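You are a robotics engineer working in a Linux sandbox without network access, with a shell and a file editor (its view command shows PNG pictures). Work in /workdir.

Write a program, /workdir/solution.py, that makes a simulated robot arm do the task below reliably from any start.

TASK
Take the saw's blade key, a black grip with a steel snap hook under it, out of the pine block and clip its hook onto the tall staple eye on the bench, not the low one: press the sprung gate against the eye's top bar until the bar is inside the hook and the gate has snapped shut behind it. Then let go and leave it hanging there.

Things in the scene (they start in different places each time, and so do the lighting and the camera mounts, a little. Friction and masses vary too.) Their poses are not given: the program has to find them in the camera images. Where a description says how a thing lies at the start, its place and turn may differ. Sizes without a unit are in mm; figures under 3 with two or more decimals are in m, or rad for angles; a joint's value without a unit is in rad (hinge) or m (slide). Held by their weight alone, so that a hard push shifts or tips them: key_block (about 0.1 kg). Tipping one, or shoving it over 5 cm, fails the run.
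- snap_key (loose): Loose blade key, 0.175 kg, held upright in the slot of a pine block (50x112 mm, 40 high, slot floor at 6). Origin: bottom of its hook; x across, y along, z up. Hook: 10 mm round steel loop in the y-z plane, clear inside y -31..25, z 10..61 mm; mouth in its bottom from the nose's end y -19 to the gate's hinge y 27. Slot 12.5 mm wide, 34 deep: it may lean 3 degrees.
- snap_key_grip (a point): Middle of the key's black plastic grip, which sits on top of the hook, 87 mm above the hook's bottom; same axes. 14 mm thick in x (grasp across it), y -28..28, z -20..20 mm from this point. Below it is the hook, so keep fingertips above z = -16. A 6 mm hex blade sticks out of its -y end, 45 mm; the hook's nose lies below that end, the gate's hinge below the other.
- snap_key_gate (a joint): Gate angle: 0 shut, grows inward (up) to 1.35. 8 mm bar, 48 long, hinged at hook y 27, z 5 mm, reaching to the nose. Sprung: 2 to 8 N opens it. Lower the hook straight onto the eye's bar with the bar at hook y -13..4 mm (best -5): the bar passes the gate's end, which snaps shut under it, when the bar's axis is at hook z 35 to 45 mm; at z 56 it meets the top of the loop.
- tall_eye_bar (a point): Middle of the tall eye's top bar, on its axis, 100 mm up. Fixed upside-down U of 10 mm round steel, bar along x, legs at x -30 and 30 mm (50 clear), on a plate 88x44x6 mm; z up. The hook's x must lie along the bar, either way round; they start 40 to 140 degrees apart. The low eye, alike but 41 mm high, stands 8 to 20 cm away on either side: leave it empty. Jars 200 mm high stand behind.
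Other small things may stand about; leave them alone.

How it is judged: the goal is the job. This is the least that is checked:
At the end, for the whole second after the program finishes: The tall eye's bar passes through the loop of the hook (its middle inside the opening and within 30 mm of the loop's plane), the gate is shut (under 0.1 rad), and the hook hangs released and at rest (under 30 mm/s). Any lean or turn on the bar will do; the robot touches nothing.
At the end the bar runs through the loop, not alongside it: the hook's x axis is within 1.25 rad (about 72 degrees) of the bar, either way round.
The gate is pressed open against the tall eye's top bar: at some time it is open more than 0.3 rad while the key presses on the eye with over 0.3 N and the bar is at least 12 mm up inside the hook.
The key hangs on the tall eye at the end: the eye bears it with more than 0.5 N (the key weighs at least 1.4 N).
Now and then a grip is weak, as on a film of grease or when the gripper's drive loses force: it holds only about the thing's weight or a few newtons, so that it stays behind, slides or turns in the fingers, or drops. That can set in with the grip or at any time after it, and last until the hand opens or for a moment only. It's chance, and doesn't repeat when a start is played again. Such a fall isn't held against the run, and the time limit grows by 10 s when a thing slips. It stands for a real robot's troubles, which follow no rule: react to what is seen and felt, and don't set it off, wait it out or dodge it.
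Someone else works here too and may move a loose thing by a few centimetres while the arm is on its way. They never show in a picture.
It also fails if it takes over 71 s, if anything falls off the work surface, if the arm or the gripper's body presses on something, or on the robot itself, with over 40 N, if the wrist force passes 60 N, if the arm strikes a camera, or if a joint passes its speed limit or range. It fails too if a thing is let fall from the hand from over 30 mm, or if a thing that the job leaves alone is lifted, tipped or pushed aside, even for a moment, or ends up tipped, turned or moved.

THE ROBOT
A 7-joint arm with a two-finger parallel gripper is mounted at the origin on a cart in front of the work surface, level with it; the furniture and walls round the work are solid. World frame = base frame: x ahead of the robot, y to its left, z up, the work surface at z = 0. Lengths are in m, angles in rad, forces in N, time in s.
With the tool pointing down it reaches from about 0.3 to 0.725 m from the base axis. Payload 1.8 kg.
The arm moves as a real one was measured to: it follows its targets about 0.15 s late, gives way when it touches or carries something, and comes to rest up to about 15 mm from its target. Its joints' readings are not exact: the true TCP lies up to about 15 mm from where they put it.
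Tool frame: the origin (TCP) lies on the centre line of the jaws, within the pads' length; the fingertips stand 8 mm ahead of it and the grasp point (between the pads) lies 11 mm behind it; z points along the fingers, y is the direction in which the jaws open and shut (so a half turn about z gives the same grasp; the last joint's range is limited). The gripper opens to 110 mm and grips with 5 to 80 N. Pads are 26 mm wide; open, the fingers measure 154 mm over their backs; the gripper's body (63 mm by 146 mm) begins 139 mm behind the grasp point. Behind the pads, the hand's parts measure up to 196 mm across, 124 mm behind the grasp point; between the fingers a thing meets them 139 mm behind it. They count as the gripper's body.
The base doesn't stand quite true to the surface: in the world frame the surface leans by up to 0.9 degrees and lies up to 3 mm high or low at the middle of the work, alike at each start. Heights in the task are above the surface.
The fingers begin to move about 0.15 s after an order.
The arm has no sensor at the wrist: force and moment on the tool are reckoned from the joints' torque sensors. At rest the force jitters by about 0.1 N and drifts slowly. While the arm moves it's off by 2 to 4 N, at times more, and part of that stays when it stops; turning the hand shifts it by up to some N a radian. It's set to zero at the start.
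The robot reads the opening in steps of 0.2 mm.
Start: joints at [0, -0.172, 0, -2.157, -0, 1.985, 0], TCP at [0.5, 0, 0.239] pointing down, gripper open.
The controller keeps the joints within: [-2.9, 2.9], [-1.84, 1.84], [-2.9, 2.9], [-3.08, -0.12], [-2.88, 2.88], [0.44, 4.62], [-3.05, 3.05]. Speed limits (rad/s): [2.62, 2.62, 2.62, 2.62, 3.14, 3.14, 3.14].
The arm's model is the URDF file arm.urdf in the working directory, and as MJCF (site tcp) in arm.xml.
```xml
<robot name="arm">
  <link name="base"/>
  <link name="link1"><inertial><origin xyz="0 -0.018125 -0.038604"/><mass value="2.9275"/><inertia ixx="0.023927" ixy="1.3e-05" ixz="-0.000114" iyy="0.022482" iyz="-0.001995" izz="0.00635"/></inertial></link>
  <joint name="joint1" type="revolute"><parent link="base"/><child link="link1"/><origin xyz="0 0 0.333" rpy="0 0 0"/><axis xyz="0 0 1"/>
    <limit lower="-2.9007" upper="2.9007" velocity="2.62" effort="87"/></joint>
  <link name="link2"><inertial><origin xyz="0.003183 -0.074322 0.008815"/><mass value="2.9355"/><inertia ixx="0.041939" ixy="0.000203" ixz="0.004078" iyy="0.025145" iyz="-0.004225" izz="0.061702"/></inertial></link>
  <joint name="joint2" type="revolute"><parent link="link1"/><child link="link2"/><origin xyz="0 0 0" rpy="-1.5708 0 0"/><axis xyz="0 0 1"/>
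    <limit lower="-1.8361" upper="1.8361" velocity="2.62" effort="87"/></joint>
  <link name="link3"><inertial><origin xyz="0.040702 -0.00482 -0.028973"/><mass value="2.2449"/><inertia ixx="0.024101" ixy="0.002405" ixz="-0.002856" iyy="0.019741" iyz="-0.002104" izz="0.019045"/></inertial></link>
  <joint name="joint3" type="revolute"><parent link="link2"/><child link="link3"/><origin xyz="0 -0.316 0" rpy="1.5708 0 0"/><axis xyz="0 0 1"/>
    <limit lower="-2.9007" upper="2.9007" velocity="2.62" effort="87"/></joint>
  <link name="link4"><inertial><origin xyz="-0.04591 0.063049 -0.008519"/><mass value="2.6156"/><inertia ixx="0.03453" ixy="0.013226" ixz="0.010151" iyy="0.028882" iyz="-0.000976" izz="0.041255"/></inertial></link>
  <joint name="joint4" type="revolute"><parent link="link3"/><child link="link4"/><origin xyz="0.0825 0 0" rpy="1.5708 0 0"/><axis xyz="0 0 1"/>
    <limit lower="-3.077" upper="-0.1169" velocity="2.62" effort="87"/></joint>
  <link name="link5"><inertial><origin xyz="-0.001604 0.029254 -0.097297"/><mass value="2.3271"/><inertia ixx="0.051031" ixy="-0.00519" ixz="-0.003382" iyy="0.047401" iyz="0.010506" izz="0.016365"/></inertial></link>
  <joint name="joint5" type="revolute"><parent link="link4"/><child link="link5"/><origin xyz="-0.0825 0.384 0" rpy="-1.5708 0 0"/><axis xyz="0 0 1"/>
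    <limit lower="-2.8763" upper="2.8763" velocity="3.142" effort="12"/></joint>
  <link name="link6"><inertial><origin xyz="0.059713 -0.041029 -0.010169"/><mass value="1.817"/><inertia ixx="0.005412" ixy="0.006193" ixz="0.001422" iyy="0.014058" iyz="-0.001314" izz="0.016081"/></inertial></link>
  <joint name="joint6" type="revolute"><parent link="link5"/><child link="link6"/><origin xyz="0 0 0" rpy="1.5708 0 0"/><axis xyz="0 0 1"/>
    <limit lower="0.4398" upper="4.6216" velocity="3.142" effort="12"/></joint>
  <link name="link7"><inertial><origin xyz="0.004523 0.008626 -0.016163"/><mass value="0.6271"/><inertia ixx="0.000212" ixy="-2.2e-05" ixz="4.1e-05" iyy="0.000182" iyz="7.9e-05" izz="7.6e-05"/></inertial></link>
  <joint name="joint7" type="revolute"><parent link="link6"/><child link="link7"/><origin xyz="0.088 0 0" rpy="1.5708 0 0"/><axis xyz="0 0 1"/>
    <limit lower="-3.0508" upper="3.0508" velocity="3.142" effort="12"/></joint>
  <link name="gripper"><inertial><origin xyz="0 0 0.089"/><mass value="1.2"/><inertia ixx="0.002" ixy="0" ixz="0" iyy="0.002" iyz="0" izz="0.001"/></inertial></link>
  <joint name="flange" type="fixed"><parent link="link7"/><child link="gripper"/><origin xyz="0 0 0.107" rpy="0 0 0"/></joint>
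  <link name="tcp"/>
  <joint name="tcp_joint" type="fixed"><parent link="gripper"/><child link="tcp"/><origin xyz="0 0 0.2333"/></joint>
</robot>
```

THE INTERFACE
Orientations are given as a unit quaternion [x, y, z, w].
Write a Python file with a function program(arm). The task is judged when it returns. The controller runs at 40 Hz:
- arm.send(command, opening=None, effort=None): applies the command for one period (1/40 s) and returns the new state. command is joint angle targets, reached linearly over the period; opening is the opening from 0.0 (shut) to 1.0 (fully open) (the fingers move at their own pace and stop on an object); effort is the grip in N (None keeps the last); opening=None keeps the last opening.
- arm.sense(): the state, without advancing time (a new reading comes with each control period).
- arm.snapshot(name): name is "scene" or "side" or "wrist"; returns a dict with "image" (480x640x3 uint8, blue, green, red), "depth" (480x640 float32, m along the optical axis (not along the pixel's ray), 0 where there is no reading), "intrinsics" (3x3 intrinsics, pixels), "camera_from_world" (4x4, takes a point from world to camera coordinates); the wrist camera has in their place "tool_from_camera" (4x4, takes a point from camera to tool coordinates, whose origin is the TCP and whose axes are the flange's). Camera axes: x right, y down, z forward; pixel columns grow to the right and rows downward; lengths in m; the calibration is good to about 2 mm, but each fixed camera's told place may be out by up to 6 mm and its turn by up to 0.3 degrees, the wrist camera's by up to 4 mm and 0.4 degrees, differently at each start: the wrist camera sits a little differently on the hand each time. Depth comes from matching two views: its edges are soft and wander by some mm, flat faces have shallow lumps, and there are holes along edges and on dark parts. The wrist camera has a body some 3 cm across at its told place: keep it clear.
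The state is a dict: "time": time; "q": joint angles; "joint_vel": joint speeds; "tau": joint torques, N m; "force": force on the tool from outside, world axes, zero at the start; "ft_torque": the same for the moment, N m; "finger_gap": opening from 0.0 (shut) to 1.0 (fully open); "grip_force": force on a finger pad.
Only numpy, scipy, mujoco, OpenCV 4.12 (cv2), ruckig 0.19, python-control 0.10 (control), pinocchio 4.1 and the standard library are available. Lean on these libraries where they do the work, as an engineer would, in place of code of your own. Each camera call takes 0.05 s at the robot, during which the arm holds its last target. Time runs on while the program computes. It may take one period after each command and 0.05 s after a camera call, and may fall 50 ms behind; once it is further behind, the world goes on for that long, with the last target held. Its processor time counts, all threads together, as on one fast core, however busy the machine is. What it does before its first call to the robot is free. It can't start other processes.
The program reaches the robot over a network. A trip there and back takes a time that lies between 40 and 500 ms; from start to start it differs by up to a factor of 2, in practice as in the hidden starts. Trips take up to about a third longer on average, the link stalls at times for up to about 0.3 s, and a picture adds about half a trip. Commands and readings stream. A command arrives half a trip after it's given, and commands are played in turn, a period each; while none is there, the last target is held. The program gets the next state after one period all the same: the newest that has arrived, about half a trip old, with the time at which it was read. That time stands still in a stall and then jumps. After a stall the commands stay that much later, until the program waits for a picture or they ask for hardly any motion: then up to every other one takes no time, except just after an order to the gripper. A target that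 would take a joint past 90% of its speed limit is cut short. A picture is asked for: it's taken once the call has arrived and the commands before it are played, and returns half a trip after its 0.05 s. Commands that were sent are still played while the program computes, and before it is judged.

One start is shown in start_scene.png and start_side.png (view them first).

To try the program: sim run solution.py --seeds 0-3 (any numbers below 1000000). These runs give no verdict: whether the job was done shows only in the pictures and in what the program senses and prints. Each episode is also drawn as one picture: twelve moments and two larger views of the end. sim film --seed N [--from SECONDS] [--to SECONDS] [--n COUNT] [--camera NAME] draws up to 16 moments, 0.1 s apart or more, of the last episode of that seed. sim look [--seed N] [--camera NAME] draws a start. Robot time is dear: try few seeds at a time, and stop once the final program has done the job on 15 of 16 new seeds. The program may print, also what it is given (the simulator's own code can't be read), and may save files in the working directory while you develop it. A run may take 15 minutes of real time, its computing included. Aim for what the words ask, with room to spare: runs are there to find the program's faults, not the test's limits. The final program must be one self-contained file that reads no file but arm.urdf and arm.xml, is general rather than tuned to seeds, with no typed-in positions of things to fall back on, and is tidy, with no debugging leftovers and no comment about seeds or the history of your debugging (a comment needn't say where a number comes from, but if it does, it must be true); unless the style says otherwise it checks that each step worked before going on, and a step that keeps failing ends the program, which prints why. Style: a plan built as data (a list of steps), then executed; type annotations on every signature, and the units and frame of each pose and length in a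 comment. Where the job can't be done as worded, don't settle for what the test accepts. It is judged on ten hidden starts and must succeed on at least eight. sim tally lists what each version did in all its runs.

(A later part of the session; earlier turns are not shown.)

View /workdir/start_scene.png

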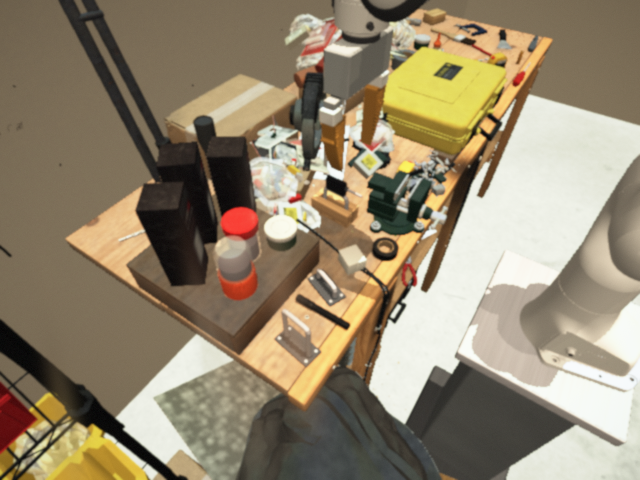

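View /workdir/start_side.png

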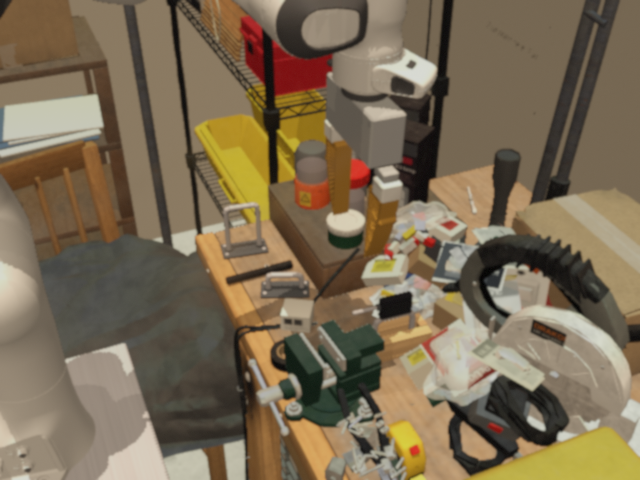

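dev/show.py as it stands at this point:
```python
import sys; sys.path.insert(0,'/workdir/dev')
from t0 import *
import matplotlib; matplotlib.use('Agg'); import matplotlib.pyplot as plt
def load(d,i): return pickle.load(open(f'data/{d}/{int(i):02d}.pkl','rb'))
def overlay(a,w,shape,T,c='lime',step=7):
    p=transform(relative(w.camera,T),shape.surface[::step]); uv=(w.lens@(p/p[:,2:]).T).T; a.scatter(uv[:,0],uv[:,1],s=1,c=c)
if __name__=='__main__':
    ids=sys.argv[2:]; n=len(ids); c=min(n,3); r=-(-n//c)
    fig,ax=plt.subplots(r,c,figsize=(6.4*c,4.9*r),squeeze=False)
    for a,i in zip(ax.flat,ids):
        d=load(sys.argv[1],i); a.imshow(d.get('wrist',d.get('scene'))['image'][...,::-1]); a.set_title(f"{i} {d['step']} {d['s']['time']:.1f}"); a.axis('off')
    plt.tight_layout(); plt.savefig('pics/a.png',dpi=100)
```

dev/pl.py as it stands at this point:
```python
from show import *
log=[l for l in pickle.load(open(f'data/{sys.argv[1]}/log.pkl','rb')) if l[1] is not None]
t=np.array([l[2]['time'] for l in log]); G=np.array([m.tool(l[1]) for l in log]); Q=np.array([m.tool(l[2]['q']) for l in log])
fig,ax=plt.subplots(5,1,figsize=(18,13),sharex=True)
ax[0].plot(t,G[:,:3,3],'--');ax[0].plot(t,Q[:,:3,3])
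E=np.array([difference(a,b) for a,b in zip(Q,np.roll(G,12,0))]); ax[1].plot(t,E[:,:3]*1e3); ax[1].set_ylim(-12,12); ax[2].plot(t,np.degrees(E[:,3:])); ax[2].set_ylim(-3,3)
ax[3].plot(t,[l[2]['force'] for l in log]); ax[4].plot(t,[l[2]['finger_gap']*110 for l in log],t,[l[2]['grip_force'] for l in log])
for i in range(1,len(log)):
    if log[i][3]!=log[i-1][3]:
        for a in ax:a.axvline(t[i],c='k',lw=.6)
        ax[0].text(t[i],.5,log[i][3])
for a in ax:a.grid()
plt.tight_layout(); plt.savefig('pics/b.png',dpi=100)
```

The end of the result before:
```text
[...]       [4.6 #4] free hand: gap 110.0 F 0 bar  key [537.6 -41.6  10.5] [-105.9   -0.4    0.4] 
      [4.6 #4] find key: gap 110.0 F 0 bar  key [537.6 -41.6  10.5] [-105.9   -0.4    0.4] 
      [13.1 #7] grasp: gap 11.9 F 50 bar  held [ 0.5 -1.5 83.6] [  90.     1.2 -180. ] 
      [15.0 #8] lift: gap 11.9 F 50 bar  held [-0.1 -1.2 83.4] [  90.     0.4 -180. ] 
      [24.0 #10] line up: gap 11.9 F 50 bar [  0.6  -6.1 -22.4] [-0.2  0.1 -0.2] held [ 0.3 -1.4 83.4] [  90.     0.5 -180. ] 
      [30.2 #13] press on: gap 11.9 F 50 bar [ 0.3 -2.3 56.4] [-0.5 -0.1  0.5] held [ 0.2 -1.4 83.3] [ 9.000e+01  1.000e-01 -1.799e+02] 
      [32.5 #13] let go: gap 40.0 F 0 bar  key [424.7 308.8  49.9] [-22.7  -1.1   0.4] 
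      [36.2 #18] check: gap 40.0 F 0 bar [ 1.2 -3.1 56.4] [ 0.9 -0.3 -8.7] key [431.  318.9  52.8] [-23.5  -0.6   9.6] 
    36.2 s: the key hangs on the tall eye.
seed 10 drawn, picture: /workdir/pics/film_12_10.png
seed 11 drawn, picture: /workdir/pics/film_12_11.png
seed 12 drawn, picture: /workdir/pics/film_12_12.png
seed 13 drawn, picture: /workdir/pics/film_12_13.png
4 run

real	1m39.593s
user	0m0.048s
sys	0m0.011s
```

```bash
cd /workdir; python dev/show.py n1_1494 2 5 6 8 9 11; python dev/pl.py n1_1499
```

View /workdir/pics/a.png

View /workdir/pics/b.png

View /workdir/pics/film_12_13.png

```text
import 2.241976261138916
import 2.0230023860931396
```

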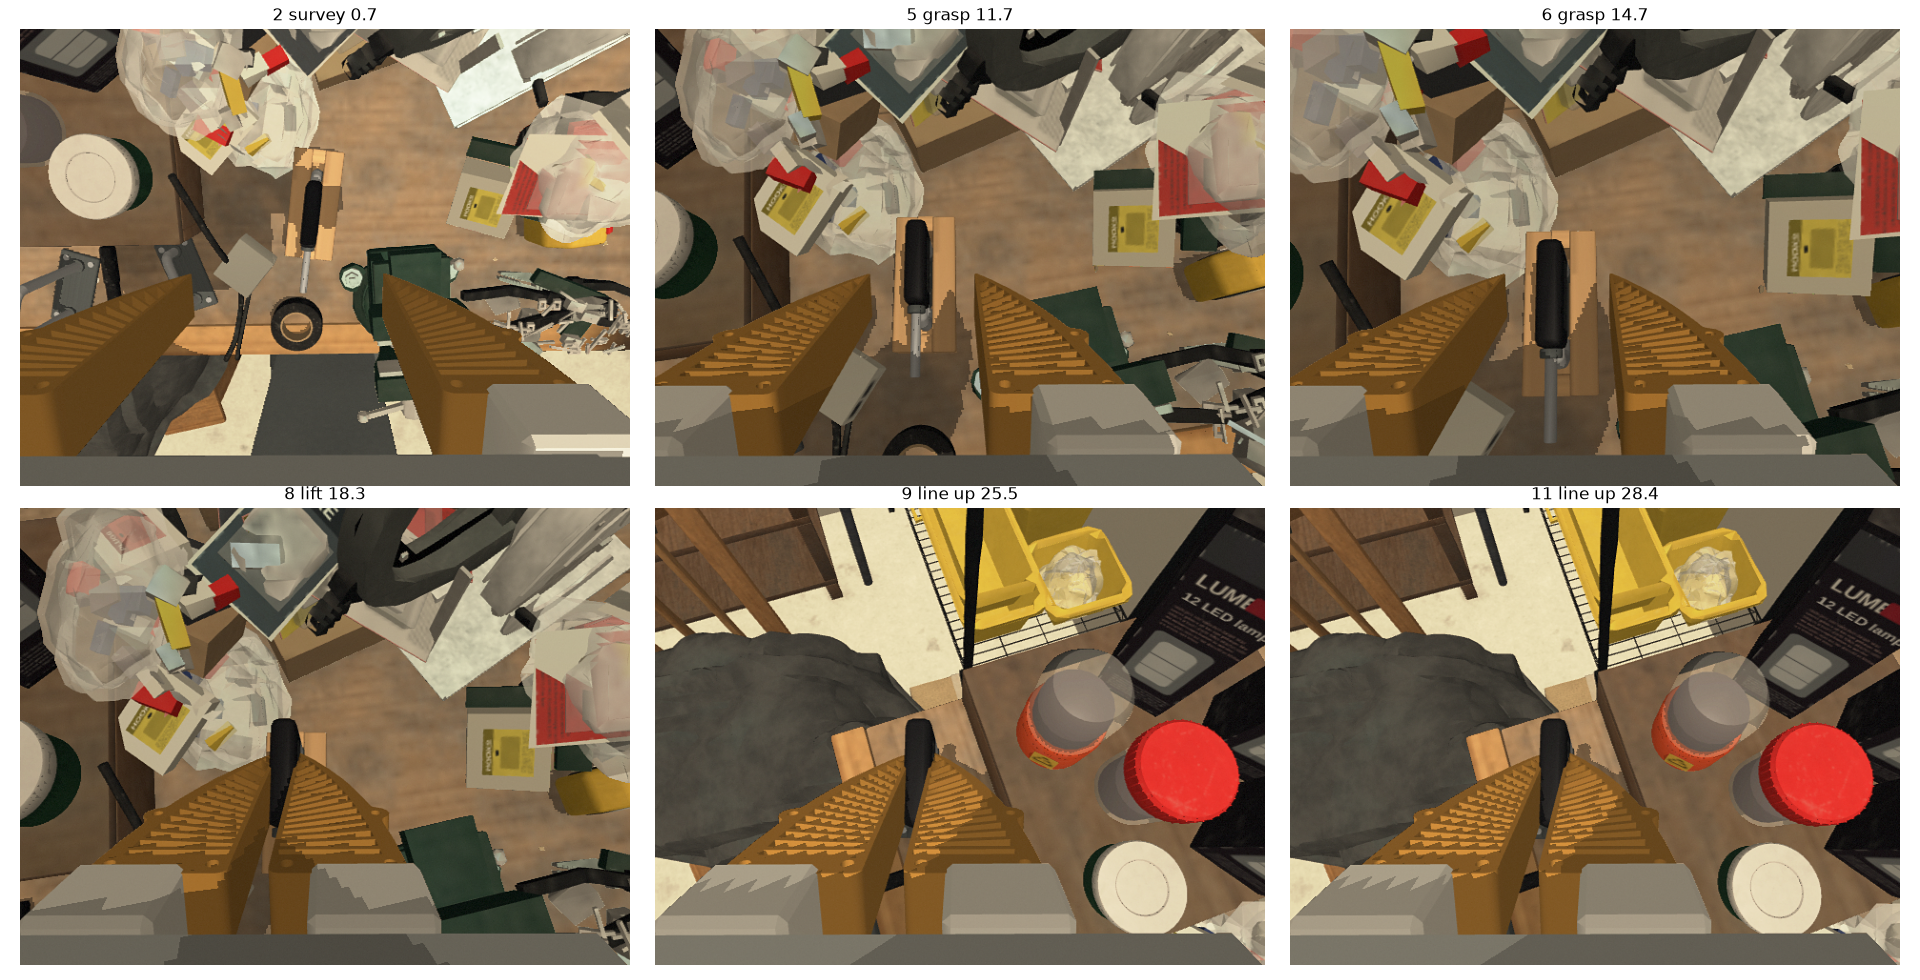

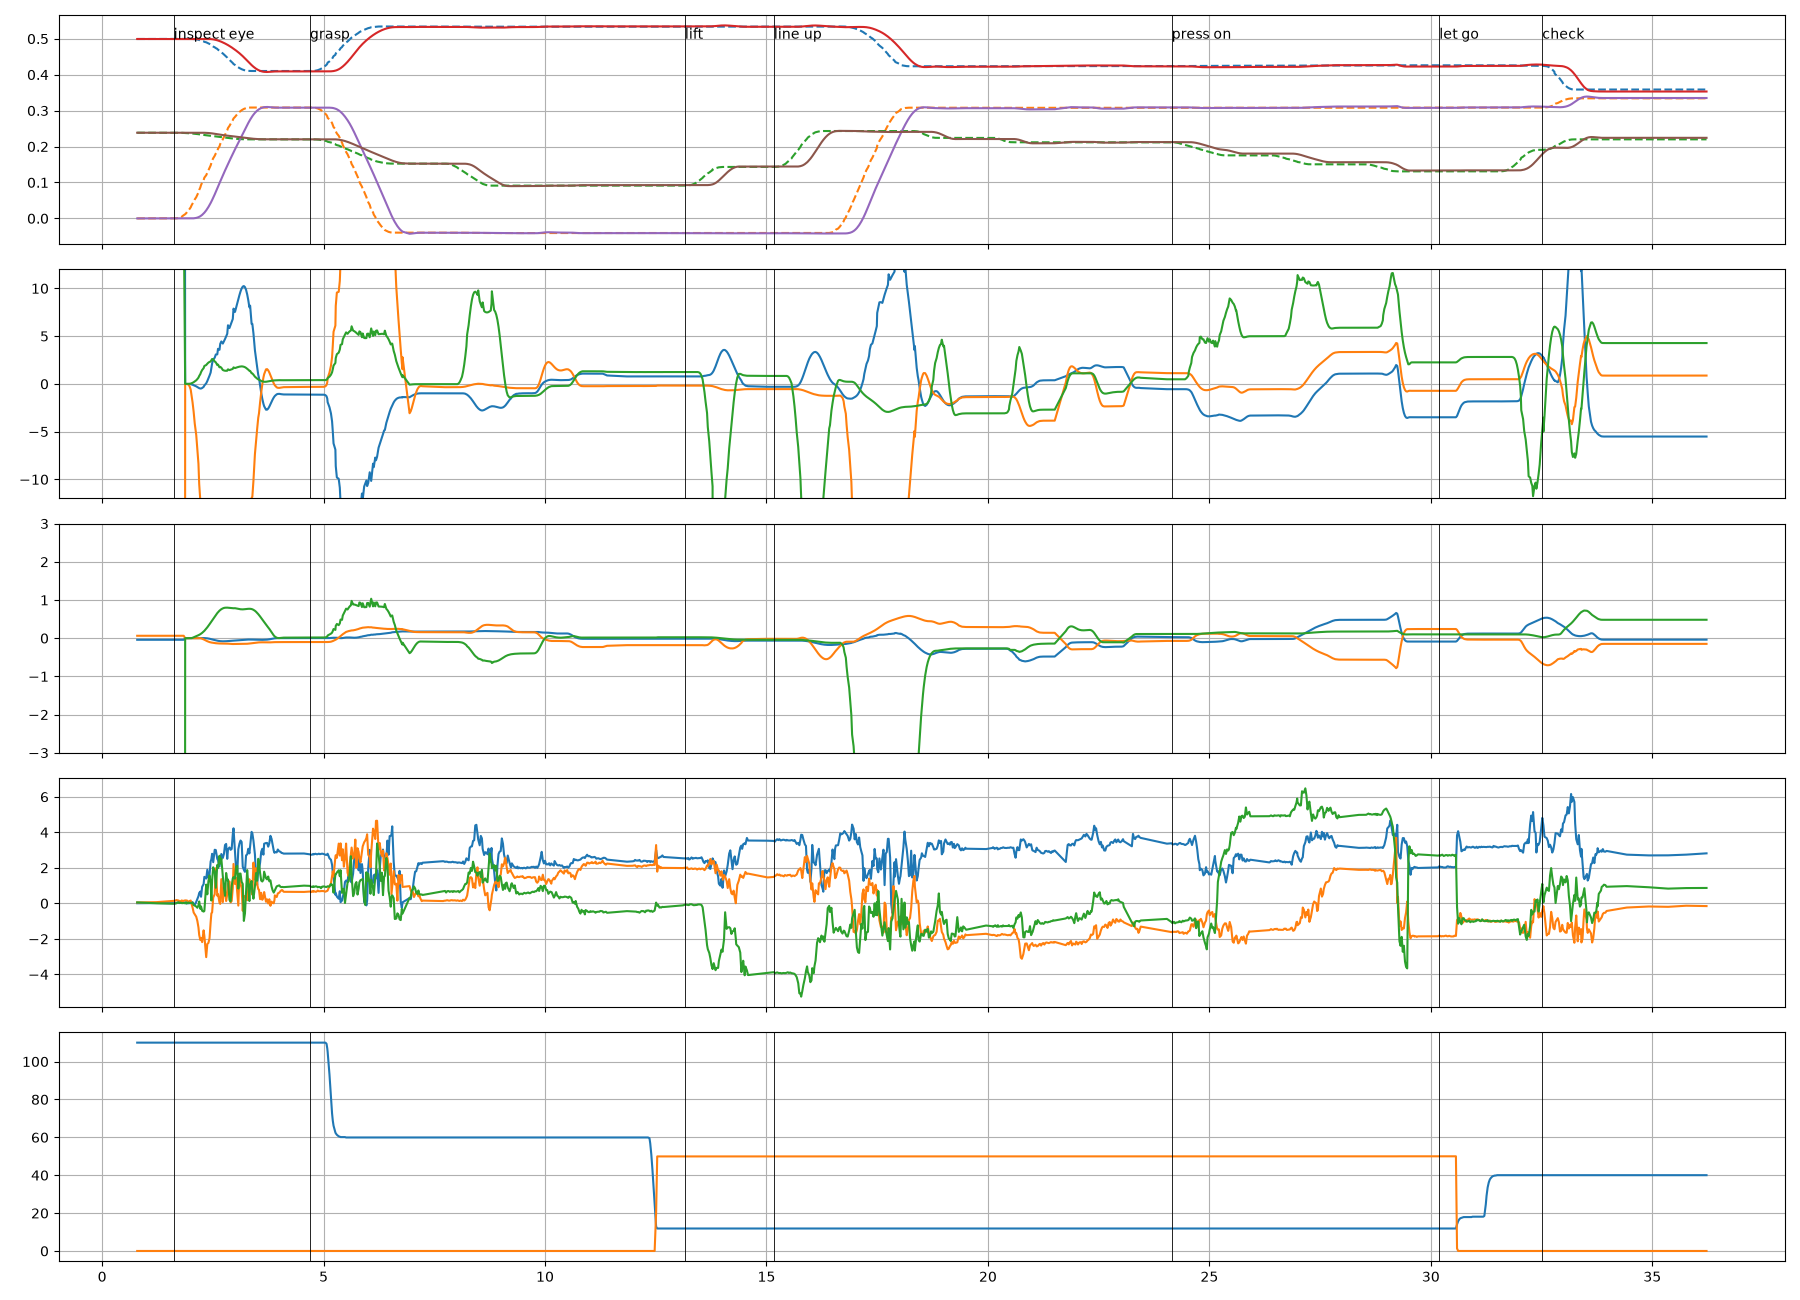

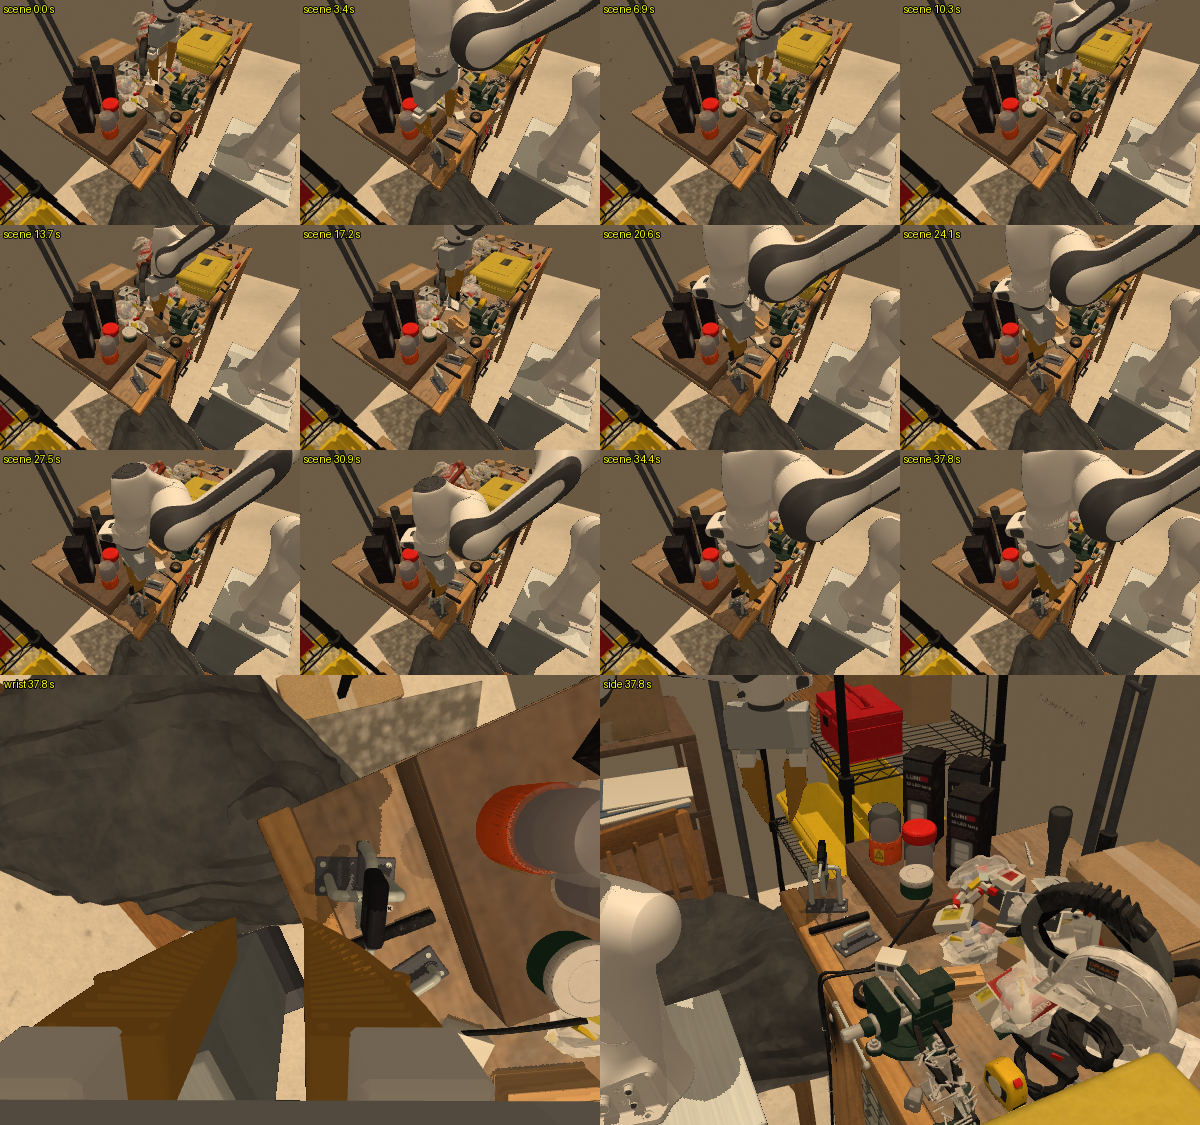

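```bash
cd /workdir; cat > dev/t3.py <<'E'
from show import *
D=sys.argv[1]
L=lambda i:view(load(D,i))
class R: pass
r=R(); r.model=m; r.goal=load(D,4)['s']['q']; job=Job(r); a,b=L(2),L(4); job.key=a.standing_key(); job.remember(a); job.remember(b); job.view=b
s=view(load(D,3),'scene'); job.eye=b.locate(EYE,[s.level(x,y,.1,w) for x,y,w in s.ridges(.105,.025)],ON_BENCH,5); print(pp(job.eye))
def hits(T,gap,mg):
    L=transform(np.linalg.inv(T),job.surroundings); h=inside_hand(L,gap,mg); return h.sum(), (job.surroundings[h].mean(0)*1e3,L[h].mean(0)*1e3) if h.any() else ''
for g in grip_grasps()[:4]:
    T=job.key@g.key_from_tool; print('grasp',hits(T,g.opening,.001),m.solve(T,r.goal))
    for yaw in(0,np.pi):
        for z in(BAR_WAITING,BAR_HOME):
            T=job.hook_on_bar(pose(turn=(0,0,yaw)),np.linalg.inv(g.key_from_tool),z); print('   ',hits(T,.03,.003),m.solve(T,r.goal))
P=job.surroundings; P=P[np.argsort(P[:,2])]; plt.figure(figsize=(16,10)); plt.scatter(-P[:,1],P[:,0],c=P[:,2],s=2,cmap='turbo'); plt.colorbar(); plt.gca().set_aspect(1); plt.savefig('pics/a.png')
E
python dev/t3.py n1_1494
```

View /workdir/pics/a.png

```text
import 1.6450188159942627
[437.1 279.9 103.3] [-16.7  -0.3   0.6]
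grasp (np.int64(5), (array([493.1,  66.7, 287.1]), array([ -38.7,  -69.3, -198.9]))) [-0.   0.1 -0.  -2.3 -0.   2.4  0.1]
    (np.int64(0), '') [ 0.6 -0.1 -0.  -2.2  0.   2.1 -0.7]
    (np.int64(0), '') [ 0.6 -0.  -0.  -2.3  0.   2.3 -0.7]
    (np.int64(0), '') [ 0.6 -0.1 -0.  -2.2  0.   2.1  2.4]
    (np.int64(0), '') [ 0.6 -0.  -0.  -2.3  0.   2.3  2.4]
grasp (np.int64(5), (array([493.1,  66.7, 287.1]), array([  38.7,   69.3, -198.9]))) [ 1.3  0.3 -1.3 -2.3  0.4  2.3  2.9]
    (np.int64(0), '') [ 0.6 -0.1 -0.  -2.2  0.   2.1  2.4]
    (np.int64(0), '') [ 0.6 -0.  -0.  -2.3  0.   2.3  2.4]
    (np.int64(0), '') [ 0.6 -0.1 -0.  -2.2  0.   2.1 -0.7]
    (np.int64(0), '') [ 0.6 -0.  -0.  -2.3  0.   2.3 -0.7]
grasp (np.int64(5), (array([493.1,  66.7, 287.1]), array([ -38.7,  -69.3, -198.9]))) [-0.   0.1 -0.  -2.3 -0.   2.4  0.1]
    (np.int64(0), '') [ 0.6 -0.1 -0.  -2.2  0.   2.1 -0.7]
    (np.int64(0), '') [ 0.6 -0.  -0.  -2.3  0.   2.3 -0.7]
    (np.int64(0), '') [ 0.6 -0.1 -0.  -2.2  0.   2.1  2.4]
    (np.int64(0), '') [ 0.6 -0.  -0.  -2.3  0.   2.3  2.4]
grasp (np.int64(5), (array([493.1,  66.7, 287.1]), array([  38.7,   69.3, -198.9]))) [ 1.3  0.3 -1.3 -2.3  0.4  2.3  2.9]
    (np.int64(0), '') [ 0.6 -0.1 -0.  -2.2  0.   2.1  2.4]
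    (np.int64(0), '') [ 0.6 -0.  -0.  -2.3  0.   2.3  2.4]
    (np.int64(0), '') [ 0.6 -0.1 -0.  -2.2  0.   2.1 -0.7]
    (np.int64(0), '') [ 0.6 -0.  -0.  -2.3  0.   2.3 -0.7]
```

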